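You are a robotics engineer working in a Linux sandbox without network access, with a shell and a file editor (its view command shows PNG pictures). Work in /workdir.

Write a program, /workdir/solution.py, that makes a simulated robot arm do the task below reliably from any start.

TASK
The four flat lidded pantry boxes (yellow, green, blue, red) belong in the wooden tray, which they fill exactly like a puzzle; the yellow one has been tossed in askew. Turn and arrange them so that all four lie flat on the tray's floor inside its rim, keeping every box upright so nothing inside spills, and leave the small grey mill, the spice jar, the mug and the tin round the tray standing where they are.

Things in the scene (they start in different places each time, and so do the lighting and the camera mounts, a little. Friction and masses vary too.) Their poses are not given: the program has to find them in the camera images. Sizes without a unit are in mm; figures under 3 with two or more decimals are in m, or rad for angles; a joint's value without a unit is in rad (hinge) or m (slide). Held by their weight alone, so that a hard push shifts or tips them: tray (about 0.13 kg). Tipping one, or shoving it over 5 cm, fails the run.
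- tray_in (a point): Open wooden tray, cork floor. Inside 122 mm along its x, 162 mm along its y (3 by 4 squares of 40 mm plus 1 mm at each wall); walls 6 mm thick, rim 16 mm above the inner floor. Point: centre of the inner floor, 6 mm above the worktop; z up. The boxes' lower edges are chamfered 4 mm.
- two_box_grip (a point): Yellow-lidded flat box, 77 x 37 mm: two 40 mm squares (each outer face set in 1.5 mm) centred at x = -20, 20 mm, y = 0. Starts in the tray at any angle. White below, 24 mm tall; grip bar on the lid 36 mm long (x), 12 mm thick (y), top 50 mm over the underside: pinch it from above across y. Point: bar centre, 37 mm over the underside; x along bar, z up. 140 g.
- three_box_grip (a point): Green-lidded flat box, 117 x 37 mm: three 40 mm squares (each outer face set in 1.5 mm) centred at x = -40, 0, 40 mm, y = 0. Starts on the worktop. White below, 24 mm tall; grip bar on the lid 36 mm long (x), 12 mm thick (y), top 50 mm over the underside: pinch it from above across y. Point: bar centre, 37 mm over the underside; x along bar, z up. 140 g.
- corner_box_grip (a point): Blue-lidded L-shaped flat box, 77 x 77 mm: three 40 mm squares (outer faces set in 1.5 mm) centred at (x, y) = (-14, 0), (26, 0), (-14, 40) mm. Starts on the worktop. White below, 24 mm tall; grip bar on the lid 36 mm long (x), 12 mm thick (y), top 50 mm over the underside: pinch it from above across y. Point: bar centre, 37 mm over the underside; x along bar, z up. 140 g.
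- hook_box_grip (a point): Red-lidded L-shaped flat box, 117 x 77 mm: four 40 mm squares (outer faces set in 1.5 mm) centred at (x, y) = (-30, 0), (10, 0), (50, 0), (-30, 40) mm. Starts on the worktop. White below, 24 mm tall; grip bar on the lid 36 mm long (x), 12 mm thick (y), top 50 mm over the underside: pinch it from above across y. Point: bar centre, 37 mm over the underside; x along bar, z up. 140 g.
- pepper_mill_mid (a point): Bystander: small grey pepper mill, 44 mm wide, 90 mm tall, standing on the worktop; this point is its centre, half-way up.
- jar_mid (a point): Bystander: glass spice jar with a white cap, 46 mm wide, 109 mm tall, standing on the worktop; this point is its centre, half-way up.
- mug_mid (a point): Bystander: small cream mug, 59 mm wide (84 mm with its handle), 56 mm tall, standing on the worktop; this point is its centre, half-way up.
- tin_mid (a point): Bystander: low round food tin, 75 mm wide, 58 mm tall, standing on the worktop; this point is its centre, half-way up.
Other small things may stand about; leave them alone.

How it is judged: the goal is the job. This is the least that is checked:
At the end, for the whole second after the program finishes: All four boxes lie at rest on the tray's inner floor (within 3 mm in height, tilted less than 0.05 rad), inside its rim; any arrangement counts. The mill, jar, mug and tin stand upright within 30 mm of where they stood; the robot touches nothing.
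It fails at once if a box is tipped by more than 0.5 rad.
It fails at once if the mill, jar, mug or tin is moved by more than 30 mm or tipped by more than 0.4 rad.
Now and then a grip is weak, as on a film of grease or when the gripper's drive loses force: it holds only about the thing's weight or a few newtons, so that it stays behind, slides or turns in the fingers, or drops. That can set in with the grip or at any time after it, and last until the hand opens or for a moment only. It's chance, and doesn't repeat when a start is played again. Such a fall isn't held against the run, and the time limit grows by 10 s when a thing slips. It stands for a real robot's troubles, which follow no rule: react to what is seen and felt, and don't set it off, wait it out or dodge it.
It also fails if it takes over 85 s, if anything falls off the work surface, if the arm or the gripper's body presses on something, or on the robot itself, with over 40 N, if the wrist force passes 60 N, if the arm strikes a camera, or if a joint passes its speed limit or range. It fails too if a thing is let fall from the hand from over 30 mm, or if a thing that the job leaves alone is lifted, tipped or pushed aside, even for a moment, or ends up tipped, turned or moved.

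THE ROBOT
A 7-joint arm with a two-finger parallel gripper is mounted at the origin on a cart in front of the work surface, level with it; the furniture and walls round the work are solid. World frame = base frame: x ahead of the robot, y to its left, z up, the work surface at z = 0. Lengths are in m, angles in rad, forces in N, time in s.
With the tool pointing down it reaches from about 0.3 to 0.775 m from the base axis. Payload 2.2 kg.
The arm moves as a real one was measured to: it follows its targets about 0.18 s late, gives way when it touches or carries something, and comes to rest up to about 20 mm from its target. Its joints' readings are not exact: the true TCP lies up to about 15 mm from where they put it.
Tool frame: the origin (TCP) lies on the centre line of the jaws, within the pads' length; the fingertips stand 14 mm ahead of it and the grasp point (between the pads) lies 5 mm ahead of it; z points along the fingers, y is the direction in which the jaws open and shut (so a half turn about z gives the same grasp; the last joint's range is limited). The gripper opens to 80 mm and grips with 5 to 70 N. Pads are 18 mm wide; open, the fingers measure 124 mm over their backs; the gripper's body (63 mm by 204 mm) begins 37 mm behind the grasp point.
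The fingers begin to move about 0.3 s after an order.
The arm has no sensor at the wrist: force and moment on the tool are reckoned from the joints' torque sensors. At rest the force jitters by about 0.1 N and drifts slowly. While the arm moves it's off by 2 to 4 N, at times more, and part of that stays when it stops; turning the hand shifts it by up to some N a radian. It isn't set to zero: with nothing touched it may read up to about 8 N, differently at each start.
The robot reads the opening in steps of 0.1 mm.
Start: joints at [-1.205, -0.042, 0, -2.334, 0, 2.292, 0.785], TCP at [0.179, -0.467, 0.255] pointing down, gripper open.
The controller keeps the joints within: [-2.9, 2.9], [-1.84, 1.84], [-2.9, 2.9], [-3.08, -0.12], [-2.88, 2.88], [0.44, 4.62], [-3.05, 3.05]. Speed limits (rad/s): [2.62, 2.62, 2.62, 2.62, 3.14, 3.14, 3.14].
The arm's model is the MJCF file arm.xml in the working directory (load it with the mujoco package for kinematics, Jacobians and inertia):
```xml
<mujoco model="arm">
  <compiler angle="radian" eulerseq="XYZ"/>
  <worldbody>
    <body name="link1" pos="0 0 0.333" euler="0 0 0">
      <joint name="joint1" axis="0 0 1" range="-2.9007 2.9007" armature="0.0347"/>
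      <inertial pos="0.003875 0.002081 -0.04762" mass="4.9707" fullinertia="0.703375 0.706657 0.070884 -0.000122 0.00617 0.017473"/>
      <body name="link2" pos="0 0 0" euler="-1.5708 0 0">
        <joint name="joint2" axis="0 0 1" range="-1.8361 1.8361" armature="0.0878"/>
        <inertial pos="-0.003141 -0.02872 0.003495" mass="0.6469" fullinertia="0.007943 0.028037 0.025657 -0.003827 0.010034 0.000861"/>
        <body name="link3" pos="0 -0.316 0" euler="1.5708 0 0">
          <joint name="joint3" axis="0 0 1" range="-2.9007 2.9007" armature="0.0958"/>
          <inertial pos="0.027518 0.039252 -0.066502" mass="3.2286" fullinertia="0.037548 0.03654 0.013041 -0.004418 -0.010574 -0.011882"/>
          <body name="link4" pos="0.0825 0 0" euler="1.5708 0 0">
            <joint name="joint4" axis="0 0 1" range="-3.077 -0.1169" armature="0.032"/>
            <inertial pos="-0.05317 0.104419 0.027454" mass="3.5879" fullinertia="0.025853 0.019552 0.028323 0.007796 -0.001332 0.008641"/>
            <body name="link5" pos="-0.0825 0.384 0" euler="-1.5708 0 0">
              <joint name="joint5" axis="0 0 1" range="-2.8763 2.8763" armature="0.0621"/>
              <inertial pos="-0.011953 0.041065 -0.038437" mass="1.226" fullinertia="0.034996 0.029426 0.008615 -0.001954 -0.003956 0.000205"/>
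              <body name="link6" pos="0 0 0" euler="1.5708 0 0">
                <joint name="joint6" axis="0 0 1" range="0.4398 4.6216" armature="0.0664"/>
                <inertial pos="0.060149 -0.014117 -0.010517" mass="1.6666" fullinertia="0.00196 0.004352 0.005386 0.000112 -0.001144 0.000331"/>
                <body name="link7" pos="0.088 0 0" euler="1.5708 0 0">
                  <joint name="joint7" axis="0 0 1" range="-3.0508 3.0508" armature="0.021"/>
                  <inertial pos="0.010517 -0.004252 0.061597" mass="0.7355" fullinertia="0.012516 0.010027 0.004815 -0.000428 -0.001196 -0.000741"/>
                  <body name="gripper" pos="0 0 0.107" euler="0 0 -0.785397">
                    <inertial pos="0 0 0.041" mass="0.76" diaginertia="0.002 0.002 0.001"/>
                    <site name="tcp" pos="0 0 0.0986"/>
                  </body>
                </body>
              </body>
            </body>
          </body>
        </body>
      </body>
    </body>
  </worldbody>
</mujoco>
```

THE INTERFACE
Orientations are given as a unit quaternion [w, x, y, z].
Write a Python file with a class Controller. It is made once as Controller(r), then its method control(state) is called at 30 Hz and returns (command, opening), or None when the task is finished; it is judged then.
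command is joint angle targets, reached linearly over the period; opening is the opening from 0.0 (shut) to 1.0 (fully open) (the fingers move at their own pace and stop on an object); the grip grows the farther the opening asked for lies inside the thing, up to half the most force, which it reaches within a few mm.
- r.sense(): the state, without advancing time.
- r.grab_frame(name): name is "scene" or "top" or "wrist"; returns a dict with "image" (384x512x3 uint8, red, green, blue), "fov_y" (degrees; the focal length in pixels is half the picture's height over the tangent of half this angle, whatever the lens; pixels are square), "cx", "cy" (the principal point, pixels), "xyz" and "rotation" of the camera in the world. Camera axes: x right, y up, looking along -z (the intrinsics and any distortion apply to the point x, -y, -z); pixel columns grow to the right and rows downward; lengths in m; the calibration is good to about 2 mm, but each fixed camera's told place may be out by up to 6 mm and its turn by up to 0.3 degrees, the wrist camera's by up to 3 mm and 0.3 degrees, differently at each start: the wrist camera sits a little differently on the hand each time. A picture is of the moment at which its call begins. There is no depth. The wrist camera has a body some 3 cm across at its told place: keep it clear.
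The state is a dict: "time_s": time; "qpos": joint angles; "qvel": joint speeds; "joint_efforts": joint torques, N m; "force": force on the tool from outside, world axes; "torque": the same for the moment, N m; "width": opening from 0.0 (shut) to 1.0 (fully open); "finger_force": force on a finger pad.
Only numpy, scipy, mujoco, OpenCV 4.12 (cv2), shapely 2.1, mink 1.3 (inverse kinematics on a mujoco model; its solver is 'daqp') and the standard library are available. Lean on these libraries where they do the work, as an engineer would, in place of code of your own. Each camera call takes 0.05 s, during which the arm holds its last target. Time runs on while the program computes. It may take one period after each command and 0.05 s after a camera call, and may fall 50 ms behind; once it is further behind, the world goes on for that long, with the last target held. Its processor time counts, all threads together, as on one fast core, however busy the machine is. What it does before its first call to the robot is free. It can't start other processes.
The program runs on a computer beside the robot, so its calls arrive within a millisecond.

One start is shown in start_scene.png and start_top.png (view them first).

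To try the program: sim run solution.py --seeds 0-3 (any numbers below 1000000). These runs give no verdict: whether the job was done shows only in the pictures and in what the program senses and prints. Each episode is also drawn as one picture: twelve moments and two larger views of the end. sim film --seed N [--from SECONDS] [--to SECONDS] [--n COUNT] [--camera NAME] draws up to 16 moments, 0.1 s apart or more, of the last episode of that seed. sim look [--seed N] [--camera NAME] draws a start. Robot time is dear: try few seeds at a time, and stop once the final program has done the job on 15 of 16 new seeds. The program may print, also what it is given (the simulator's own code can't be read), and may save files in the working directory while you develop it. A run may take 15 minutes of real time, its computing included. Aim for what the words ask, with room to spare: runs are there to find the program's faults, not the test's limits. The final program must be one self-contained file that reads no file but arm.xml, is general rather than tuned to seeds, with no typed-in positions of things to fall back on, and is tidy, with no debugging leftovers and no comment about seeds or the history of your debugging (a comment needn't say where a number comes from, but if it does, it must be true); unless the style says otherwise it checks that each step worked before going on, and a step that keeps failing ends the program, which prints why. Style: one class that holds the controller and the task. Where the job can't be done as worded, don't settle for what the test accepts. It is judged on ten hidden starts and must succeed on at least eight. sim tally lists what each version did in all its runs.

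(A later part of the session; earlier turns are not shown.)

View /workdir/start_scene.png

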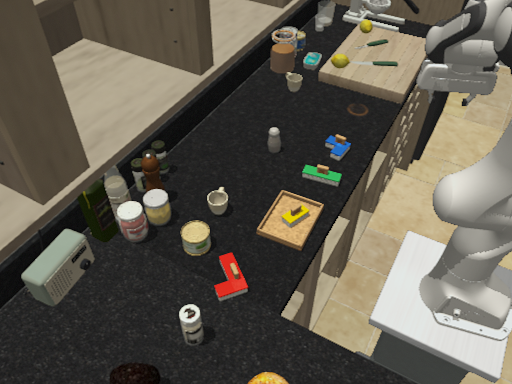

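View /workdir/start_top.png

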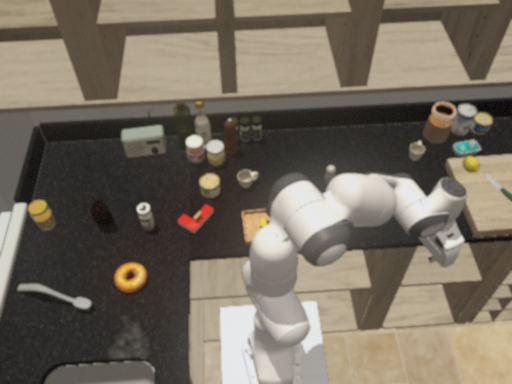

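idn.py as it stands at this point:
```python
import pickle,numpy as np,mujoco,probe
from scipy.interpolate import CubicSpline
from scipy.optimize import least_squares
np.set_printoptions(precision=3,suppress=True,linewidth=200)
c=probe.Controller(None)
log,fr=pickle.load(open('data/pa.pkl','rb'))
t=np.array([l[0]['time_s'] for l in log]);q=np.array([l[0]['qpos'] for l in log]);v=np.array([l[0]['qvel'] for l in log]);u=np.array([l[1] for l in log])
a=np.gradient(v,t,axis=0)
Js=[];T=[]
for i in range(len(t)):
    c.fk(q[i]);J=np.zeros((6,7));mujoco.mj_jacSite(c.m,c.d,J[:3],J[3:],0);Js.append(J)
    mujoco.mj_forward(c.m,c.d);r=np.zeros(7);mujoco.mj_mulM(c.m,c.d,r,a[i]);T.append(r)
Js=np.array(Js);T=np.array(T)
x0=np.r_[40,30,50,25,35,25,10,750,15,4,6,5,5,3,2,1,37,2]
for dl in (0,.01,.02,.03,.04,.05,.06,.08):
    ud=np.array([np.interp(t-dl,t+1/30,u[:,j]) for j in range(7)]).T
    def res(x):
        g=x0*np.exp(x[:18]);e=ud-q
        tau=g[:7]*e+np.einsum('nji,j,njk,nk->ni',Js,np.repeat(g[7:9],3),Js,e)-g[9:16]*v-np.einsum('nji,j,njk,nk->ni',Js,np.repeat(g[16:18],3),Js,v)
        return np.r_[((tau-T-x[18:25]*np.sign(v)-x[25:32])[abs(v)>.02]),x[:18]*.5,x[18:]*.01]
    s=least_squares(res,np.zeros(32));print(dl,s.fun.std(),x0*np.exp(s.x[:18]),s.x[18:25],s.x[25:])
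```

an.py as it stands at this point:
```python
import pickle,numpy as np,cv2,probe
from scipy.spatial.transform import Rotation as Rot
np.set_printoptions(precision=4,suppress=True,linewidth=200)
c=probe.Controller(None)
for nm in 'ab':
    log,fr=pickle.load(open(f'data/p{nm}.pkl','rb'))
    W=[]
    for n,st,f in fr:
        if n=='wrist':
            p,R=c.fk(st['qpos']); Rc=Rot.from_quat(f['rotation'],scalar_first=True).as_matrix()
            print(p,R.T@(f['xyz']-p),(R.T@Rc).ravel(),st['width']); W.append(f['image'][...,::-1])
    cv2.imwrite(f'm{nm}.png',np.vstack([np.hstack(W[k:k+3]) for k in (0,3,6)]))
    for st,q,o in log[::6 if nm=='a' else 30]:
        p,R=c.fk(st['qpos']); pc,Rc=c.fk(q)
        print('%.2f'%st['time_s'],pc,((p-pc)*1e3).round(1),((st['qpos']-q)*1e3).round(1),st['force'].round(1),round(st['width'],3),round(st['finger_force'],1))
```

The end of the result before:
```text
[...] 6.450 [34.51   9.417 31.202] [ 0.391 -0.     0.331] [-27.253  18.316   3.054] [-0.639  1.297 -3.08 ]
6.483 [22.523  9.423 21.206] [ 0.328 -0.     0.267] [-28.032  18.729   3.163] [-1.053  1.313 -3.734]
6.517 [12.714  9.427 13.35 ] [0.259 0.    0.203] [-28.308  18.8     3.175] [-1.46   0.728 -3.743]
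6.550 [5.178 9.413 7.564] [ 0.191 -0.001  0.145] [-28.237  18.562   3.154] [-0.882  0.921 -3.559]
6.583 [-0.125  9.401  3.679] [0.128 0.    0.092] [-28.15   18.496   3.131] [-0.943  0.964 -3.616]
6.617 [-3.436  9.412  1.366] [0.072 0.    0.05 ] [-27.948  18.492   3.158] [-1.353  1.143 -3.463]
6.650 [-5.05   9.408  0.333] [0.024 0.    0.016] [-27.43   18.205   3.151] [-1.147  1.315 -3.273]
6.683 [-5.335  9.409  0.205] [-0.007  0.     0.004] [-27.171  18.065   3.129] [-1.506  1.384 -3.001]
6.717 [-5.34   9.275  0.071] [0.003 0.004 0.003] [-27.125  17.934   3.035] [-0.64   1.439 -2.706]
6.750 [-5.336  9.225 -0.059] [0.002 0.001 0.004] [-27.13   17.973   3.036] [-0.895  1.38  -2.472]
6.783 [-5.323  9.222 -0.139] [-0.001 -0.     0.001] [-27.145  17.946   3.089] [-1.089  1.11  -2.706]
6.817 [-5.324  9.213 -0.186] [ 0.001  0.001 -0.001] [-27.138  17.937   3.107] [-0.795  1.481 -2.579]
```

```bash
cd /workdir; cat > idn3.py <<'E'
exec(open('idn.py').read().split('for dl')[0])
from scipy.signal import lfilter
tt=np.arange(0,21,.002)
tk=np.ravel(np.c_[t,t+1/30-1e-6]); uk=np.stack([np.vstack([u[:1],u[:-1]]),u],1).reshape(-1,7)
U=np.array([np.interp(tt,tk,uk[:,j]) for j in range(7)]).T
ok=~(((t>8.1)&(t<8.7))|((t>10.6)&(t<11.8)))
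for tau in (0.001,.02,.05):
 al=1-np.exp(-.002/tau);Uf=lfilter([al],[1,al-1],U-U[0],axis=0)+U[0]
 for dl in (.04,.06,.07,.08,.09,.1,.12):
    ud=np.array([np.interp(t-dl,tt,Uf[:,j]) for j in range(7)]).T
    def res(x):
        g=x0*np.exp(x[:18]);e=ud-q
        tau=g[:7]*e+np.einsum('nji,j,njk,nk->ni',Js,np.repeat(g[7:9],3),Js,e)-g[9:16]*v-np.einsum('nji,j,njk,nk->ni',Js,np.repeat(g[16:18],3),Js,v)
        return np.r_[((tau-T-x[18:25]*np.sign(v)-x[25:32])[(abs(v)>.02)&ok[:,None]]),x[:18]*.3,x[18:]*.01]
    s=least_squares(res,np.zeros(32));print(tau,dl,'%.3f'%s.fun.std(),(x0*np.exp(s.x[:18])).round(1),s.x[18:25].round(2),s.x[25:].round(2))
E
python idn3.py
```

```text
0.001 0.04 0.146 [ 38.   33.3  50.   11.4  35.   20.1   1.7 255.    8.4   4.8   5.6   5.    2.9   3.    2.7   0.3  28.9   1.2] [ 0.22  1.03 -0.    0.59  0.    0.33  0.2 ] [ 0.22 -1.11  0.    0.74  0.    0.05 -0.01]
0.001 0.06 0.151 [ 50.4  37.6  50.   16.6  35.   27.6   3.8 299.2  12.4   5.7   6.5   5.    3.8   3.    3.1   0.4  28.3   1.6] [ 0.17  1.05  0.    0.72 -0.    0.52  0.31] [ 0.17 -1.3   0.    0.89  0.    0.01 -0.01]
0.001 0.07 0.165 [ 59.5  40.6  50.   19.3  35.   32.4   5.7 321.7  14.4   6.4   7.    5.    4.1   3.    3.3   0.6  27.2   1.7] [ 0.14  1.08  0.    0.78 -0.    0.63  0.39] [ 0.14 -1.41  0.    0.96 -0.   -0.03 -0.02]
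0.001 0.08 0.186 [ 69.4  44.8  50.   20.9  35.   37.7   5.9 344.3  15.    6.9   7.6   5.    4.3   3.    3.5   0.6  25.9   1.6] [0.11 1.12 0.   0.84 0.   0.72 0.4 ] [ 0.11 -1.52 -0.    1.02 -0.   -0.07 -0.03]
0.001 0.09 0.217 [ 83.1  50.4  50.   20.8  35.   44.    3.1 367.7  13.7   7.5   8.3   5.    4.2   3.    3.9   0.4  24.7   1.3] [ 0.07  1.17 -0.    0.88  0.    0.8   0.32] [ 0.07 -1.64 -0.    1.07 -0.   -0.13 -0.04]
0.001 0.1 0.256 [101.6  57.   50.   19.4  35.   51.6   1.5 390.7  11.9   8.2   9.    5.    3.9   3.    4.2   0.3  23.2   0.8] [ 0.02  1.23 -0.    0.91  0.    0.9   0.25] [ 0.02 -1.76 -0.    1.11 -0.   -0.21 -0.06]
0.001 0.12 0.334 [133.7  67.5  50.   14.   35.   68.7   0.7 444.1   9.8   8.1   9.9   5.    2.8   3.    4.5   0.3  19.5   0.3] [-0.08  1.3   0.    0.95 -0.    1.17  0.2 ] [-0.08 -2.01  0.    1.22  0.   -0.37 -0.1 ]
0.02 0.04 0.149 [ 47.7  37.2  50.   15.9  35.   26.7   3.3 295.2  11.8   5.4   6.4   5.    3.6   3.    3.    0.4  28.3   1.5] [ 0.18  1.05  0.    0.71 -0.    0.49  0.3 ] [ 0.18 -1.29  0.    0.87 -0.    0.01 -0.01]
0.02 0.06 0.179 [ 65.7  43.9  50.   20.7  35.   36.6   6.4 341.   15.    6.6   7.5   5.    4.2   3.    3.5   0.6  26.    1.7] [ 0.12  1.11 -0.    0.84  0.    0.7   0.41] [ 0.12 -1.5   0.    1.02 -0.   -0.06 -0.03]
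0.02 0.07 0.208 [ 77.6  49.1  50.   21.   35.   42.6   4.  364.8  14.2   7.1   8.1   5.    4.2   3.    3.7   0.4  24.9   1.4] [ 0.08  1.16 -0.    0.88 -0.    0.79  0.35] [ 0.08 -1.62 -0.    1.07  0.   -0.11 -0.03]
0.02 0.08 0.241 [ 91.8  55.2  50.   19.9  35.   49.8   1.9 389.3  12.5   7.5   8.8   5.    3.9   3.    4.1   0.3  23.5   1. ] [ 0.04  1.21 -0.    0.91 -0.    0.88  0.27] [ 0.04 -1.74  0.    1.12  0.   -0.18 -0.05]
0.02 0.09 0.279 [108.3  61.3  50.   17.9  35.   58.2   1.1 414.8  11.    7.8   9.4   5.    3.5   3.    4.4   0.3  21.8   0.6] [-0.01  1.26 -0.    0.94  0.    1.    0.23] [-0.01 -1.87 -0.    1.17  0.   -0.27 -0.07]
0.02 0.1 0.321 [125.2  66.4  50.   14.8  35.   67.1   0.8 442.1  10.    7.8   9.7   5.    2.9   3.    4.5   0.3  19.9   0.4] [-0.07  1.29  0.    0.96 -0.    1.15  0.21] [-0.07 -1.99  0.    1.22  0.   -0.35 -0.1 ]
0.02 0.12 0.414 [158.7  70.2  50.    7.1  35.   78.4   0.5 491.3  10.3   6.6   9.6   5.    1.4   3.    3.8   0.3  14.9   0.1] [-0.19  1.24  0.    0.96 -0.    1.36  0.21] [-0.19 -2.17  0.    1.33  0.   -0.45 -0.11]
0.05 0.04 0.181 [ 60.6  46.6  50.   20.9  35.   39.1   6.8 359.4  14.8   5.5   7.5   5.    4.    3.    3.3   0.6  24.4   1.5] [0.1  1.14 0.   0.88 0.   0.74 0.42] [ 0.1  -1.58 -0.    1.07  0.   -0.07 -0.03]
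0.05 0.06 0.240 [ 80.5  57.2  50.   19.4  35.   52.9   2.1 414.2  12.1   5.8   8.6   5.    3.5   3.    3.8   0.3  22.    0.8] [ 0.01  1.23 -0.    0.97  0.    0.93  0.27] [ 0.01 -1.83 -0.    1.18  0.   -0.2  -0.05]
0.05 0.07 0.275 [ 91.   62.4  50.   17.2  35.   61.4   1.3 444.1  10.7   5.7   9.    5.    3.    3.    4.    0.2  20.3   0.5] [-0.04  1.26  0.    1.   -0.    1.05  0.23] [-0.04 -1.96  0.    1.24  0.   -0.28 -0.07]
0.05 0.08 0.313 [101.2  66.5  50.   14.1  35.   70.    1.  475.1   9.8   5.3   9.2   5.    2.4   3.    4.    0.3  18.3   0.3] [-0.1   1.27 -0.    1.02  0.    1.19  0.2 ] [-0.1  -2.08  0.    1.31 -0.   -0.36 -0.08]
0.05 0.09 0.354 [110.9  68.6  50.   10.4  35.   76.9   0.8 504.4   9.6   4.6   9.2   5.    1.7   3.    3.7   0.3  15.9   0.2] [-0.17  1.25 -0.    1.03  0.    1.31  0.2 ] [-0.17 -2.18  0.    1.37 -0.   -0.42 -0.09]
0.05 0.1 0.397 [119.2  68.3  50.    7.   35.   80.    0.7 527.3  10.1   3.7   8.9   5.    1.1   3.    3.    0.2  12.7   0.1] [-0.23  1.19 -0.    1.02  0.    1.38  0.21] [-0.23 -2.24  0.    1.43 -0.   -0.44 -0.09]
0.05 0.12 0.482 [132.7  59.3  50.    3.4  35.   71.6   0.5 533.1  11.9   1.4   7.4   5.    0.4   3.    1.2   0.1   4.5   0. ] [-0.35  0.95  0.    0.94 -0.    1.25  0.23] [-0.35 -2.16 -0.    1.44 -0.   -0.34 -0.05]
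```

```bash
cd /workdir; cat > idn4.py <<'E'
exec(open('idn3.py').read().split('for tau in')[0])
E=np.array([l[0]['joint_efforts'] for l in log]);G=[]
for i in range(len(t)):
    c.d.qpos[:]=q[i];c.d.qvel[:]=v[i];mujoco.mj_forward(c.m,c.d);G.append(c.d.qfrc_bias.copy())
E=E-np.array(G)
for tau in (0.001,.02,.04):
 al=1-np.exp(-.002/tau);Uf=lfilter([al],[1,al-1],U-U[0],axis=0)+U[0]
 for dl in (0,.02,.04,.06,.08):
    ud=np.array([np.interp(t-dl,tt,Uf[:,j]) for j in range(7)]).T
    def res(x):
        g=x0*np.exp(x[:18]);e=ud-q
        tau=g[:7]*e+np.einsum('nji,j,njk,nk->ni',Js,np.repeat(g[7:9],3),Js,e)-g[9:16]*v-np.einsum('nji,j,njk,nk->ni',Js,np.repeat(g[16:18],3),Js,v)
        return np.r_[(tau-E-x[18:25])[ok].ravel(),x[:18]*.3]
    s=least_squares(res,np.zeros(25));print(tau,dl,'%.3f'%s.fun.std(),(x0*np.exp(s.x[:18])).round(1),s.x[18:25].round(2))
for j in (0,1,3,5,6):
    k=abs(v[:,j])>.02;A=np.c_[T[:,j],a[:,j],v[:,j],np.sign(v[:,j]),t*0+1][k];x=np.linalg.lstsq(A,E[k,j],rcond=None)[0];print(j+1,x,(A@x-E[k,j]).std())
E
python idn4.py
```

```text
0.001 0 0.395 [ 16.8  24.   45.8  29.6  28.7  23.2   2.5 240.6  10.8   3.    3.7   1.7   7.1   2.2   3.3   0.2  31.4   2. ] [ 0.67  1.48  0.62 -1.11  0.03 -0.16 -0.04]
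0.001 0.02 0.368 [ 21.5  25.6  55.   33.6  29.5  24.1   3.9 280.8  13.2   3.4   4.2   1.8   7.9   2.2   3.1   0.5  33.1   2.2] [ 0.61  1.33  0.55 -0.92  0.04 -0.1  -0.03]
0.001 0.04 0.348 [ 29.7  27.6  70.9  36.8  30.8  24.8   6.  327.4  15.5   4.    4.7   1.9   8.4   2.3   2.7   0.7  34.4   2.3] [ 0.53  1.15  0.46 -0.72  0.05 -0.03 -0.02]
0.001 0.06 0.343 [ 43.5  30.2  92.6  38.2  32.4  25.5   8.1 376.4  16.6   5.    5.3   2.2   8.4   2.3   2.3   0.9  34.2   2.2] [ 0.44  0.97  0.37 -0.53  0.05  0.03 -0.01]
0.001 0.08 0.361 [ 65.3  33.4 117.5  37.4  33.9  26.8   9.1 421.6  16.1   6.2   5.8   2.6   7.9   2.4   2.    0.9  31.8   1.7] [ 0.35  0.81  0.28 -0.38  0.04  0.06 -0.02]
0.02 0 0.371 [ 20.8  25.6  53.5  33.2  29.4  24.1   3.8 276.4  12.9   3.3   4.1   1.8   7.8   2.2   3.1   0.4  32.8   2.2] [ 0.62  1.34  0.56 -0.94  0.04 -0.11 -0.03]
0.02 0.02 0.350 [ 28.3  27.5  68.1  36.5  30.7  24.7   5.8 322.   15.2   3.9   4.6   1.9   8.3   2.3   2.8   0.7  34.    2.3] [ 0.54  1.17  0.47 -0.74  0.05 -0.04 -0.02]
0.02 0.04 0.343 [ 40.7  30.   88.5  38.2  32.2  25.5   7.8 370.2  16.5   4.8   5.2   2.1   8.4   2.3   2.4   0.9  33.8   2.2] [ 0.46  0.99  0.38 -0.55  0.05  0.02 -0.01]
0.02 0.06 0.357 [ 61.5  33.2 113.5  37.6  33.7  26.6   9.  416.9  16.2   6.    5.8   2.5   7.9   2.4   2.    0.9  31.8   1.8] [ 0.36  0.82  0.29 -0.4   0.04  0.06 -0.02]
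0.02 0.08 0.390 [ 92.3  36.3 138.9  35.1  34.9  28.    9.  453.2  14.8   7.1   6.1   3.4   7.    2.5   1.6   0.7  27.1   1.3] [ 0.26  0.7   0.21 -0.3   0.03  0.08 -0.03]
0.04 0 0.353 [ 26.1  27.6  63.6  36.2  30.4  24.7   5.4 314.3  14.8   3.6   4.5   1.9   8.2   2.2   2.7   0.6  32.8   2.2] [ 0.56  1.19  0.49 -0.77  0.05 -0.05 -0.02]
0.04 0.02 0.343 [ 36.8  30.   82.   38.1  31.8  25.4   7.5 361.6  16.3   4.3   5.1   2.1   8.2   2.3   2.3   0.8  32.7   2.1] [ 0.48  1.02  0.4  -0.58  0.05  0.01 -0.01]
0.04 0.04 0.352 [ 54.   33.  104.3  37.9  33.3  26.4   8.9 407.7  16.4   5.2   5.6   2.4   7.8   2.4   1.9   0.9  30.7   1.8] [ 0.39  0.85  0.31 -0.43  0.04  0.05 -0.02]
0.04 0.06 0.380 [ 80.1  36.  128.3  35.8  34.6  27.7   9.1 446.3  15.2   6.2   6.    3.1   7.    2.5   1.5   0.7  26.4   1.3] [ 0.29  0.72  0.23 -0.32  0.03  0.08 -0.03]
0.04 0.08 0.419 [114.4  38.2 150.3  32.8  35.5  28.9   8.5 469.5  13.8   6.6   6.    4.9   5.9   2.6   1.1   0.5  19.7   0.9] [ 0.19  0.65  0.17 -0.28  0.01  0.08 -0.04]
1 [ 1.549 -0.478  0.366 -0.04  -0.04 ] 0.3760519702700576
2 [ 0.878  0.291  0.813  0.928 -2.458] 0.27364034224212846
4 [ 1.307 -0.116 -0.133  1.08   1.873] 0.3747815025728297
6 [ 0.603 -0.039 -0.232  0.623  0.104] 0.08767186991243019
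7 [ 1.077  0.014  0.005  0.541 -0.002] 0.06695021969371208
```

```bash
cd /workdir; cat > vis.py <<'E'
import numpy as np, cv2, pickle, time, shapely
from scipy.spatial.transform import Rotation as Rot
from scipy import ndimage
np.set_printoptions(precision=2,suppress=True,linewidth=200)
CELLS={'yellow':[(-20,0),(20,0)],'green':[(-40,0),(0,0),(40,0)],'blue':[(-14,0),(26,0),(-14,40)],'red':[(-30,0),(10,0),(50,0),(-30,40)]}
SH={k:shapely.orient_polygons(shapely.transform(shapely.union_all([shapely.box(x-20,y-20,x+20,y+20) for x,y in v]).buffer(-1.5,join_style='mitre').simplify(.1),lambda p:p/1e3)) for k,v in CELLS.items()}
RR=.002;LID=.002
SH['tray']=shapely.box(-.067,-.087,.067,.087)
def pose(x,y,z,yaw):
    T=np.eye(4);T[:3,:3]=Rot.from_euler('z',yaw).as_matrix();T[:3,3]=x,y,z;return T
def view(f):
    return dict(im=f['image'].astype(np.float32),R=Rot.from_quat(f['rotation'],scalar_first=True).as_matrix()@np.diag([1,-1,-1]),p=f['xyz'],f=192/np.tan(np.radians(f['fov_y'])/2),c=np.array([f['cx'],f['cy']]))
def proj(v,P):
    C=(P-v['p'])@v['R'];return C[...,:2]/np.maximum(C[...,2:],1e-3)*v['f']+v['c']
def score(n,im):
    r,g,b=im[...,0],im[...,1],im[...,2]
    if n=='yellow': return np.minimum(g-b-.40*r,3*(r-.8*g))
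    if n=='green': return np.minimum(g-1.3*r,2*(g-1.12*b))
    if n=='blue': return np.minimum(b-1.6*r,3*(b-1.12*g))
    if n=='red': return r-2.1*np.maximum(g,b)
    return r-1.1*b
def samp(v,uv):
    uv=uv.astype(np.float32);return cv2.remap(v['im'],uv[...,0],uv[...,1],cv2.INTER_LINEAR,borderValue=(np.nan,)*3)
def search(v,n,z,lo=(.3,-.6),hi=(.8,.6),st=.002):
    X,Y=np.meshgrid(np.arange(lo[0],hi[0],st),np.arange(lo[1],hi[1],st))
    im=samp(v,proj(v,np.dstack([X,Y,X*0+z])));m=(score(n,im)>8).astype(np.float32)
    best=(-9,);h=62 if n=='tray' else 45
    for a in np.radians(np.arange(0,360 if n in('red','blue') else 180,6)):
        t=np.zeros((2*h+1,)*2,np.float32);P=np.array(SH[n].exterior.coords)@pose(0,0,0,a)[:2,:2].T/st+h
        cv2.fillPoly(t,[(P*16).round().astype(np.int32)],1,shift=4);t=(2*t-cv2.dilate(t,np.ones((11,11))))/t.sum()
        _,s,_,l=cv2.minMaxLoc(cv2.filter2D(m,-1,t,borderType=cv2.BORDER_CONSTANT))
        if s>best[0]:best=(s,X[l[1],l[0]],Y[l[1],l[0]],a)
    return best
def edges(n):
    V=np.array(SH[n].exterior.coords);P=[];N=[]
    for a,b in zip(V,V[1:]):
        L=np.linalg.norm(b-a);d=(b-a)/L;e=.009 if n=='tray' else .003
        for s in np.linspace(e,L-e,int(L/.003)):P.append([*(a+d*s),0]);N.append([d[1],-d[0],0])
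    return np.array(P),np.array(N)
ED={n:edges(n) for n in SH}
def fit(v,n,T0,sig,reaches=(30,15,6,4),draw=None):
    T=T0.copy();P0,N0=ED[n];sig=np.array(sig)
    for reach in reaches:
        cam=(v['p']-T[:3,3])@T[:3,:3];side=((cam-P0)*N0).sum(1)>0
        P=P0.copy();D0=np.cross([0,0,1],N0)
        if n=='tray':
            P[:,2]=np.where(side,RR,.022-RR);P-=RR*N0;o=np.cross(D0,cam-P);P+=RR*o/np.linalg.norm(o,axis=1)[:,None]
        else:P[:,2]=np.where(side,.024-LID,.024)
        W=P@T[:3,:3].T+T[:3,3];uv=proj(v,W);d=proj(v,W+1e-3*D0@T[:3,:3].T)-uv;d/=np.linalg.norm(d,axis=1)[:,None]
        nn=np.c_[-d[:,1],d[:,0]];s=np.arange(-reach-4,reach+4.1,.5)
        C=samp(v,uv[:,None]+s[None,:,None]*nn[:,None]);S=np.maximum(score(n,C),0)
        ok=(S[:,:-12]>8)&(S[:,12:]<6)
        if n=='tray':
            ok&=(C[:,12:].max(2)<75)&(C[:,:-12,0]>C[:,12:,0]+30);S=C[...,0]
        g=np.nan_to_num(S[:,5:-7]-S[:,7:-5]);sc=np.where(ok,g,0)
        k=sc[:,2:-2].argmax(1)+2;i=np.arange(len(k));good=sc[i,k]>2
        w=np.maximum(g[i[:,None],k[:,None]+np.arange(-2,3)],1e-6)**2;off=s[k+6]+.5*(w@np.arange(-2,3))/w.sum(1)
        tg=(uv+nn*off[:,None])[good];P=P[good];nn=nn[good];wt=np.where(side,.5,1)[good]
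        def mv(T,x):
            U=T.copy();U[:3,3]+=x[:3];U[:3,:3]=cv2.Rodrigues(x[3:])[0]@T[:3,:3];return U
        f=lambda T:((proj(v,P@T[:3,:3].T+T[:3,3])-tg)*nn).sum(1)
        for it in range(3):
            r=f(T);J=np.array([(f(mv(T,e))-r)/1e-5 for e in np.eye(6)*1e-5]).T
            w=wt/np.sqrt(1+(r/(reach/4/(1+it*.5)))**2)
            x=np.r_[T[:3,3]-T0[:3,3],Rot.from_matrix(T[:3,:3]@T0[:3,:3].T).as_rotvec()]
            A=np.vstack([J*w[:,None]*4/reach,np.diag(1/sig)]);T=mv(T,np.linalg.lstsq(A,-np.r_[r*w*4/reach,x/sig],rcond=None)[0])
    r=f(T)
    if draw is not None:
        for p,e in zip(tg,r):cv2.circle(draw,tuple((p*2+.5).round().astype(int)),2,(255,0,255) if abs(e)<.5 else (255,255,0),-1)
    return T,(abs(r)<1).sum(),len(P0),np.sqrt(np.mean(r**2)) if len(r) else 9
if __name__=='__main__':
  for nm in 'ab':
    log,fr=pickle.load(open(f'data/p{nm}.pkl','rb'));v=view(fr[0][2]);O={}
    for n in SH:
        t=time.time();b=search(v,n,.014 if n=='tray' else .03 if n=='yellow' else .024);O[n]=pose(b[1],b[2],.006*(n=='yellow'),b[3]);print(n,np.array(b)*1e3,time.time()-t)
    for n in SH:
      for i,(c,st,f) in enumerate(fr):
        if c=='top' or c=='scene' and i:continue
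        t=time.time();T,k,N,r=fit(view(f),n,O[n],[.015]*3+[.03,.03,.1]) if i else fit(view(f),n,O[n],[.015,.015,1e-4,1e-3,1e-3,.1],(4,4))
        if k>.35*N:print(n,i,T[:3,3]*1e3,Rot.from_matrix(T[:3,:3]).as_euler('zxy')*1e3,k,N,'%.2f'%r,'%.3f'%(time.time()-t))
E
python vis.py
```

```text
yellow [711.11 450.     8.   628.32] 0.1806044578552246
green [771.9  466.   414.   942.48] 0.18054580688476562
blue [ 768.56  482.   -204.    837.76] 0.3439908027648926
red [ 778.78  462.   -380.   4293.51] 0.3391127586364746
tray [ 825.94  446.      8.   2932.15] 0.22600889205932617
yellow 0 [450.29   8.84   6.  ] [615.36   0.01   0.  ] 58 74 0.80 0.004
yellow 5 [458.1  -10.31  -3.2 ] [588.67   5.78   7.7 ] 26 74 0.14 0.005
yellow 8 [460.63 -13.57   7.88] [591.04  -3.28  -2.59] 73 74 0.31 0.005
yellow 10 [459.66 -11.25   9.55] [589.82 -12.76  -7.66] 74 74 0.22 0.005
yellow 14 [462.4   -6.78   8.74] [583.33   2.62 -28.61] 74 74 0.25 0.005
yellow 16 [460.69 -12.99   8.43] [589.27  -3.14  -2.93] 72 74 0.32 0.005
green 0 [467.39 414.39  -0.  ] [942.78   0.01   0.01] 89 102 0.28 0.003
green 19 [482.68 403.33   7.03] [928.47   4.15 -18.19] 102 102 0.20 0.005
green 22 [480.07 404.87   4.  ] [932.5   6.8   0.5] 71 102 0.11 0.005
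blue 0 [ 483.79 -205.23   -0.  ] [836.5    0.01   0.  ] 83 100 0.73 0.002
blue 5 [ 490.99 -234.55    6.46] [818.83  -7.27 -11.  ] 100 100 0.20 0.005
red 0 [ 461.15 -380.36   -0.  ] [-1961.6      0.04     0.01] 107 127 0.79 0.003
tray 0 [447.18   0.8   -0.  ] [2896.1     0.07   -0.  ] 199 202 0.37 0.003
tray 5 [456.81 -25.48   1.59] [2881.55  -21.95   -4.87] 107 202 0.16 0.011
tray 8 [457.99 -19.73   7.2 ] [2881.12  -14.32  -18.15] 202 202 0.11 0.009
tray 10 [456.65 -17.35   6.75] [2883.73  -11.25  -20.65] 184 202 0.19 0.009
tray 12 [459.4  -18.66   6.95] [2884.08   -8.89  -28.56] 186 202 0.15 0.009
tray 14 [458.04   0.54  -7.35] [2886.43  -12.43  -17.02] 101 202 0.11 0.009
tray 16 [457.86 -19.24   7.46] [2881.18  -12.38  -16.4 ] 202 202 0.11 0.009
yellow [ 727.4  438.   -16.  1570.8] 0.18131065368652344
green [748.46 476.   218.   104.72] 0.17727136611938477
blue [ 605.22  452.   -224.   2827.43] 0.3440978527069092
red [ 806.77  474.    402.   5026.55] 0.34003353118896484
tray [862.41 446.    -6.   104.72] 0.22438836097717285
yellow 0 [438.38 -16.93   6.  ] [1597.65    0.01    0.  ] 53 74 0.60 0.003
yellow 5 [441.78 -23.11   0.11] [1528.87   -1.55   -2.6 ] 39 74 0.15 0.005
yellow 8 [444.25 -24.86   8.63] [1538.     -6.19  -12.38] 50 74 0.67 0.005
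yellow 10 [443.28 -22.77  10.05] [1541.47   -9.07  -25.2 ] 59 74 0.31 0.005
yellow 12 [443.64 -24.54   9.11] [1539.72  -23.5    -3.46] 69 74 0.34 0.005
yellow 14 [443.37 -21.69   9.95] [1545.87    3.91   -4.51] 74 74 0.16 0.005
yellow 16 [444.23 -24.39   8.86] [1536.34   -3.16  -12.23] 52 74 0.67 0.005
green 0 [477.16 217.3   -0.  ] [105.06   0.     0.  ] 88 102 0.67 0.002
green 8 [484.02 216.49  -3.76] [97.47 -1.26 -6.53] 40 102 0.15 0.005
green 16 [484.07 216.9   -3.29] [98.   -1.21 -7.26] 39 102 0.13 0.005
green 19 [485.36 215.74   7.61] [85.84  5.54 -6.96] 102 102 0.17 0.005
green 22 [484.35 215.93   7.  ] [ 86.79   2.91 -11.61] 76 102 0.19 0.005
blue 0 [ 451.32 -223.46   -0.  ] [2863.54    0.01    0.01] 86 100 0.51 0.002
blue 2 [ 450.11 -234.45   -4.65] [2872.19    2.36    1.06] 47 100 0.17 0.005
blue 5 [ 452.62 -233.78    6.87] [2855.13  -16.82  -24.37] 98 100 0.38 0.005
blue 8 [ 454.29 -226.7    10.88] [2844.9    -7.22   -2.8 ] 42 100 0.15 0.005
blue 16 [ 454.08 -226.47   10.64] [2845.23   -7.02   -2.48] 40 100 0.16 0.005
red 0 [473.12 403.25  -0.  ] [-1297.44     0.02     0.02] 118 127 0.36 0.003
red 19 [484.66 400.56  10.94] [-1315.36   -13.41   -20.57] 127 127 0.17 0.005
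red 22 [483.02 401.57   9.39] [-1314.79    -7.13    -4.09] 99 127 0.20 0.006
tray 0 [448.46 -17.76   0.  ] [53.26 -0.1   0.01] 202 202 0.33 0.003
tray 5 [451.88 -28.08   4.76] [ 36.14 -12.59  -9.23] 103 202 0.18 0.011
tray 8 [453.36 -22.37   8.31] [ 35.7  -20.63 -17.52] 202 202 0.16 0.009
tray 10 [452.12 -20.33   7.88] [ 38.15  -9.58 -19.88] 202 202 0.16 0.009
tray 12 [452.04 -19.75   8.05] [ 36.99 -16.87 -19.55] 187 202 0.23 0.009
tray 14 [451.56 -20.44   8.36] [ 37.57  -7.52 -24.08] 195 202 0.42 0.009
tray 16 [453.25 -22.02   8.45] [ 35.86 -17.42 -17.44] 202 202 0.17 0.009
```

```bash
cd /workdir; cat > servo.py <<'E'
import numpy as np, mujoco, mink, pickle
from collections import deque
from scipy.spatial.transform import Rotation as Rot
DT=1/30
KQ=np.diag([40,30,50,25,35,25,10.]);KX=np.diag([400]*3+[15.]*3);DQ=np.diag([4,6,5,5,3,2,1.]);DX=np.diag([37]*3+[2.]*3)
FR=np.array([.45,1.1,.5,1.,.5,.62,.5])
PAR=dict(kp=.5,ki=3.,e0=.003,fs=.4,ff=.9,kd=0.0)
class Controller:
    def __init__(s,r):
        s.r=r; s.m=mujoco.MjModel.from_xml_path('arm.xml'); s.d=mujoco.MjData(s.m)
        s.cfg=mink.Configuration(s.m);s.task=mink.FrameTask('tcp','site',1,.5);s.post=mink.PostureTask(s.m,[0,0,.1,0,0,0,0]);s.post.set_target(np.zeros(7))
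        s.log=[];s.g=s.run();s.I=np.zeros(7);s.marks=[]
    def fk(s,q):
        s.d.qpos[:]=q; mujoco.mj_forward(s.m,s.d)
        return s.d.site_xpos[0].copy(), s.d.site_xmat[0].reshape(3,3).copy()
    def move(s,p,yaw,T,w=.8,tilt=(0,0)):
        p0,y0,t0=s.p.copy(),s.yaw,s.tilt; n=int(T*30);a=len(s.log)
        for i in range(1,n+int(w*30)+1):
            u=min(i/n,1); u=u**3*(10-15*u+6*u*u)
            s.p=p0+(np.array(p)-p0)*u; s.yaw=y0+(yaw-y0)*u;s.tilt=t0+(np.array(tilt)-t0)*u
            yield
        s.marks.append((a,a+n,len(s.log)))
    def run(s):
        q=np.array(s.st['qpos']); s.p,R=s.fk(q); s.yaw=np.arctan2(R[1,0],R[0,0]);s.tilt=np.zeros(2);s.cfg.update(q);s.h=deque([q]*5,5)
        yield from s.move([.45,0,.24],0,1.8)
        yield from s.move([.452,.003,.24],0.02,.3,tilt=(.02,.02))
        yield from s.move([.452,.003,.19],0.02,.8,tilt=(.02,.02))
        yield from s.move([.451,.002,.19],0.01,.3,tilt=(.02,.02))
        yield from s.move([.47,.4,.24],2,1.8)
        yield from s.move([.46,.39,.19],2.05,.8,tilt=(-.03,.02))
        yield from s.move([.462,.388,.19],2.04,.3,tilt=(-.03,.02))
        yield from s.move([.42,-.03,.24],1,1.5,tilt=(.15,0))
        yield from s.move([.42,-.03,.19],1,.8)
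        yield from s.move([.42,-.03,.25],1,.6)
        if s.r: pickle.dump((s.log,s.marks),open('data/servo.pkl','wb')); s.report()
    def report(s,pr=True):
        E=[];Y=[]
        for i,(st,u,qr) in enumerate(s.log):
            p,R=s.fk(st['qpos']);pr_,Rr=s.fk(s.log[max(i-3,0)][2]);E.append((p-pr_)*1e3);Y.append(Rot.from_matrix(R@Rr.T).magnitude()*1e3)
        E=np.array(E);N=np.linalg.norm(E,axis=1);o=[]
        for a,b,c in s.marks:
            o.append([np.linalg.norm(E[a:b,:2],axis=1).max(),*N[b+3:c:4],Y[b+7],Y[c-1]])
        if pr: print(np.array(o).round(1))
        return np.array(o)
    def control(s,st):
        s.st=st
        try: next(s.g)
        except StopIteration: return None
        T=np.eye(4);T[:3,3]=s.p;T[:3,:3]=(Rot.from_rotvec([*s.tilt,0])*Rot.from_euler('z',s.yaw)).as_matrix()@np.diag([1,-1,-1]);s.task.set_target(mink.SE3.from_matrix(T))
        for _ in range(2): s.cfg.integrate_inplace(mink.solve_ik(s.cfg,[s.task,s.post],DT,'daqp',1e-8),DT)
        s.h.append(s.cfg.q);h=s.h
        v=(1.5*h[-1]-2*h[-2]+.5*h[-3])/DT;a=(h[-1]-2*h[-2]+h[-3])/DT**2;e=h[-4]-st['qpos'];ev=(h[-3]-h[-5])/2/DT-st['qvel']
        s.fk(st['qpos']);J=np.zeros((6,7)); mujoco.mj_jacSite(s.m,s.d,J[:3],J[3:],0);Ma=np.zeros(7);mujoco.mj_mulM(s.m,s.d,Ma,a)
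        P=PAR;sat=np.tanh(e/P['e0']);mv=np.tanh((h[-1]-h[-2])/DT/.005)
        s.I=np.clip(s.I+P['ki']*FR*sat*DT/(1+(np.abs(v[:6]).max()/.3)**2),-3*FR,3*FR)
        tau=(DQ+J.T@DX@J)@(v+P['kd']*ev)+Ma+FR*np.clip(P['ff']*mv+P['fs']*sat,-1.2,1.2)+s.I
        u=h[-1]+P['kp']*e+np.linalg.solve(KQ+J.T@KX@J,tau)
        s.log.append((st,u,h[-1]))
        return u,1.
E
cat > sur.py <<'E'
import servo,numpy as np,mujoco,itertools
from servo import *
np.set_printoptions(precision=2,suppress=True,linewidth=200)
def sim(fs=1,dl=.065,pr=False,F=FR,B=np.array([0,-1.4,0,.95,0,0,0])):
    m=mujoco.MjModel.from_xml_path('arm.xml');m.opt.timestep=1/600;m.opt.gravity[:]=0;m.dof_frictionloss[:]=F*fs;m.opt.noslip_iterations=5;d=mujoco.MjData(m)
    d.qpos[:]=[-1.205,-.042,0,-2.334,0,2.292,.785];c=Controller(None);u0=d.qpos.copy();Q=deque([u0]*int(dl*600));J=np.zeros((6,7));mujoco.mj_forward(m,d)
    while (o:=c.control(dict(qpos=d.qpos.copy(),qvel=d.qvel.copy()))):
        for k in range(20):
            Q.append(u0+(o[0]-u0)*(k+1)/20);u=Q.popleft();mujoco.mj_jacSite(m,d,J[:3],J[3:],0)
            d.qfrc_applied[:]=(KQ+J.T@KX@J)@(u-d.qpos)-(DQ+J.T@DX@J)@d.qvel-B;mujoco.mj_step(m,d)
        u0=o[0]
    return c.report(pr)
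def ev(p):
    servo.PAR.update(p);return p,np.mean([sim(.8,.08),sim(1.25,.055)],axis=(0,1))
if __name__=='__main__':
    sim(pr=True)
    from multiprocessing import Pool
    R=Pool(4).map(ev,[dict(kp=a,ki=b,e0=c,fs=d,kd=e) for a,b,c,d,e in itertools.product((.3,1,1.6),(1.5,3,5),(.0015,.004),(0,.3,.6),(0,.5,1))])
    for p,r in sorted(R,key=lambda r:r[1][1:7].sum())[:12]:print(p,r)
E
OMP_NUM_THREADS=1 python sur.py
```

```text
[[3.2 1.4 1.8 1.9 1.8 1.4 1.4 3.2 3.4]
 [1.5 4.1 3.4 1.8 0.2 0.7 0.7 4.9 1.3]
 [2.2 2.4 1.9 1.7 0.8 0.5 0.5 1.3 2.9]
 [0.5 0.5 0.5 0.5 0.5 0.5 0.4 4.3 1.8]
 [2.7 1.7 1.7 1.3 0.8 0.5 0.6 5.6 1.4]
 [1.4 1.8 1.5 1.  0.7 0.8 0.7 3.3 3. ]
 [0.8 0.7 0.7 0.7 0.7 0.7 0.7 1.9 1.8]
 [5.4 2.6 2.5 1.6 0.5 1.2 1.2 2.3 0.3]
 [1.4 1.3 1.  0.9 0.7 0.9 0.8 2.2 1.7]
 [2.5 0.8 1.6 0.9 0.9 0.7 0.1 2.  4.2]]
{'kp': 1, 'ki': 3, 'e0': 0.004, 'fs': 0.3, 'kd': 1} [2.48 1.2  0.99 0.88 0.71 0.62 0.49 3.57 1.59]
{'kp': 1, 'ki': 3, 'e0': 0.0015, 'fs': 0.6, 'kd': 1} [2.54 1.62 1.17 0.81 0.69 0.51 0.49 3.52 1.42]
{'kp': 0.3, 'ki': 3, 'e0': 0.004, 'fs': 0.6, 'kd': 1} [2.45 1.28 1.11 1.03 0.79 0.6  0.5  2.77 1.35]
{'kp': 1, 'ki': 3, 'e0': 0.004, 'fs': 0.6, 'kd': 1} [2.5  1.76 1.07 0.83 0.73 0.63 0.58 2.99 1.44]
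{'kp': 1, 'ki': 5, 'e0': 0.004, 'fs': 0.3, 'kd': 1} [2.42 1.41 1.08 0.82 0.78 0.81 0.83 2.95 2.04]
{'kp': 1, 'ki': 3, 'e0': 0.0015, 'fs': 0, 'kd': 1} [2.   1.29 1.14 1.   0.85 0.83 0.79 3.41 2.87]
{'kp': 0.3, 'ki': 3, 'e0': 0.004, 'fs': 0.6, 'kd': 0.5} [2.48 1.43 1.31 1.05 0.88 0.68 0.57 3.3  1.72]
{'kp': 1, 'ki': 3, 'e0': 0.004, 'fs': 0.3, 'kd': 0.5} [2.29 1.48 1.21 1.06 0.82 0.71 0.65 3.4  1.22]
{'kp': 1, 'ki': 1.5, 'e0': 0.0015, 'fs': 0.3, 'kd': 0.5} [2.22 1.25 1.23 1.07 0.96 0.82 0.64 4.01 2.2 ]
{'kp': 1.6, 'ki': 5, 'e0': 0.004, 'fs': 0, 'kd': 1} [2.3  1.35 1.12 0.96 0.78 0.93 0.86 3.62 2.19]
{'kp': 1, 'ki': 3, 'e0': 0.0015, 'fs': 0, 'kd': 0.5} [1.94 1.17 1.12 0.98 0.94 0.91 0.89 2.74 2.94]
{'kp': 0.3, 'ki': 5, 'e0': 0.004, 'fs': 0.6, 'kd': 1} [2.56 1.43 1.16 0.86 0.86 0.88 0.84 3.02 1.79]
```

```bash
cd /workdir; sed -i 's/^PAR=.*/PAR=dict(kp=.8,ki=3.,e0=.003,fs=.3,ff=.9,kd=.7)/' servo.py; sim run servo.py --seeds 4
cat > idn5.py <<'E'
src=open('idn3.py').read().replace("open('idn.py').read()","open('idn.py').read().replace('pa.pkl','servo.pkl')").replace("ok=~(","ok=(t>0)|~(").replace('(0.001,.02,.05)','(0.001,.03)').replace('(.04,.06,.07,.08,.09,.1,.12)','(.02,.03,.04,.05,.06,.07)')
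exec(src)
E
python idn5.py
```

```text
seed 4: ran (18.3 s)
  peaks (forces smoothed over 0.04 s; joint_speed as a share of its limit): {'wrist_N': 1.81, 'joint_speed': 0.54}
  printed:
    [[1.8 1.8 1.8 1.8 1.8 1.5 1.2 3.4 2.2]
     [1.6 2.7 1.9 1.6 0.9 0.2 0.6 5.2 1.7]
     [1.2 0.4 0.3 0.3 0.3 0.5 0.3 4.  1.6]
     [1.1 1.2 1.2 1.2 1.1 0.3 1.  6.5 1.6]
     [1.6 1.8 1.6 1.4 1.3 0.9 0.8 3.1 1.5]
     [0.8 0.4 0.4 0.8 1.  0.5 0.4 4.4 3.9]
     [1.2 0.9 0.8 0.5 0.7 0.7 0.7 6.8 0.9]
     [3.7 0.9 0.9 0.8 0.4 0.6 0.8 3.4 2.8]
     [1.1 1.  1.  0.8 0.6 1.1 1.2 4.8 2.8]
     [1.1 0.9 0.9 0.8 0.8 0.6 0.7 0.8 1.7]]
seed 4 drawn, picture: /workdir/pics/film_3_4.png
1 run
0.001 0.02 0.241 [ 40.   28.5  35.9   6.   11.3  15.4   2.8 205.6   6.2   6.4   5.3   4.8   2.8   1.2   1.7   0.4  24.    1.1] [0.57 0.78 0.18 0.37 0.27 0.26 0.19] [-0.13 -0.97  0.18  0.52 -0.08 -0.01 -0.  ]
0.001 0.03 0.225 [ 46.9  30.4  38.5   8.1  13.1  17.5   3.6 223.7   7.8   7.    5.5   4.8   3.2   1.2   1.9   0.5  24.7   1.3] [0.62 0.85 0.19 0.41 0.33 0.32 0.24] [-0.17 -1.04  0.19  0.58 -0.09 -0.01 -0.  ]
0.001 0.04 0.213 [ 53.2  32.2  41.4  10.7  15.8  21.1   5.  245.5   9.9   7.3   5.7   4.9   3.8   1.3   2.1   0.6  25.5   1.5] [0.68 0.92 0.21 0.46 0.42 0.42 0.31] [-0.2  -1.12  0.21  0.64 -0.1  -0.03 -0.  ]
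0.001 0.05 0.206 [ 59.5  33.9  44.5  14.   20.1  25.9   7.5 271.9  12.8   7.4   5.8   4.9   4.4   1.6   2.5   0.8  26.4   1.9] [0.73 0.98 0.23 0.53 0.54 0.56 0.42] [-0.23 -1.21  0.23  0.72 -0.11 -0.06 -0.01]
0.001 0.06 0.212 [ 68.3  35.3  47.4  17.9  26.9  30.3  10.7 302.8  16.7   7.6   5.9   4.9   5.    1.9   2.7   1.1  27.4   2.3] [0.81 1.05 0.24 0.59 0.73 0.7  0.56] [-0.28 -1.31  0.24  0.82 -0.13 -0.07 -0.01]
0.001 0.07 0.237 [ 79.1  36.8  49.2  22.   34.5  34.6  12.6 338.3  20.6   7.9   6.    5.    5.6   2.3   2.9   1.2  28.4   2.6] [0.91 1.12 0.23 0.66 0.94 0.84 0.67] [-0.34 -1.42  0.23  0.93 -0.15 -0.08 -0.01]
0.03 0.02 0.210 [ 54.2  34.1  42.7  12.6  18.1  24.7   6.4 265.9  11.6   6.9   5.9   4.9   4.1   1.4   2.4   0.7  25.9   1.7] [0.69 0.96 0.23 0.5  0.49 0.52 0.37] [-0.21 -1.19  0.23  0.7  -0.11 -0.05 -0.01]
0.03 0.03 0.208 [ 61.2  36.1  45.4  16.4  23.2  29.8   9.2 294.7  14.8   7.    6.1   4.9   4.8   1.6   2.7   1.   26.6   2.1] [0.75 1.03 0.24 0.57 0.63 0.67 0.49] [-0.24 -1.29  0.24  0.79 -0.12 -0.08 -0.01]
0.03 0.04 0.219 [ 68.1  37.9  47.9  20.7  30.5  35.4  12.1 329.1  18.7   7.    6.2   5.    5.5   1.9   3.    1.2  27.4   2.4] [0.81 1.11 0.25 0.65 0.82 0.83 0.62] [-0.28 -1.4   0.25  0.9  -0.14 -0.1  -0.01]
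0.03 0.05 0.251 [ 77.4  39.8  49.4  24.8  37.2  40.5  13.5 367.8  22.5   7.    6.3   5.    6.    2.1   3.1   1.2  28.2   2.7] [0.88 1.18 0.23 0.72 1.02 0.98 0.71] [-0.33 -1.52  0.23  1.01 -0.16 -0.12 -0.01]
0.03 0.06 0.307 [ 89.1  42.1  50.   27.6  38.7  44.2  12.4 408.5  25.5   7.1   6.5   5.    6.3   1.7   3.1   0.9  28.7   2.8] [0.96 1.24 0.17 0.79 1.12 1.08 0.73] [-0.39 -1.64  0.17  1.11 -0.17 -0.12 -0.01]
0.03 0.07 0.382 [ 97.2  44.9  49.7  27.8  35.7  46.2   9.6 448.3  27.4   6.6   6.8   5.    6.1   1.    2.8   0.6  28.7   2.7] [0.98 1.28 0.09 0.82 1.13 1.13 0.69] [-0.42 -1.75  0.09  1.2  -0.16 -0.11 -0.01]
```

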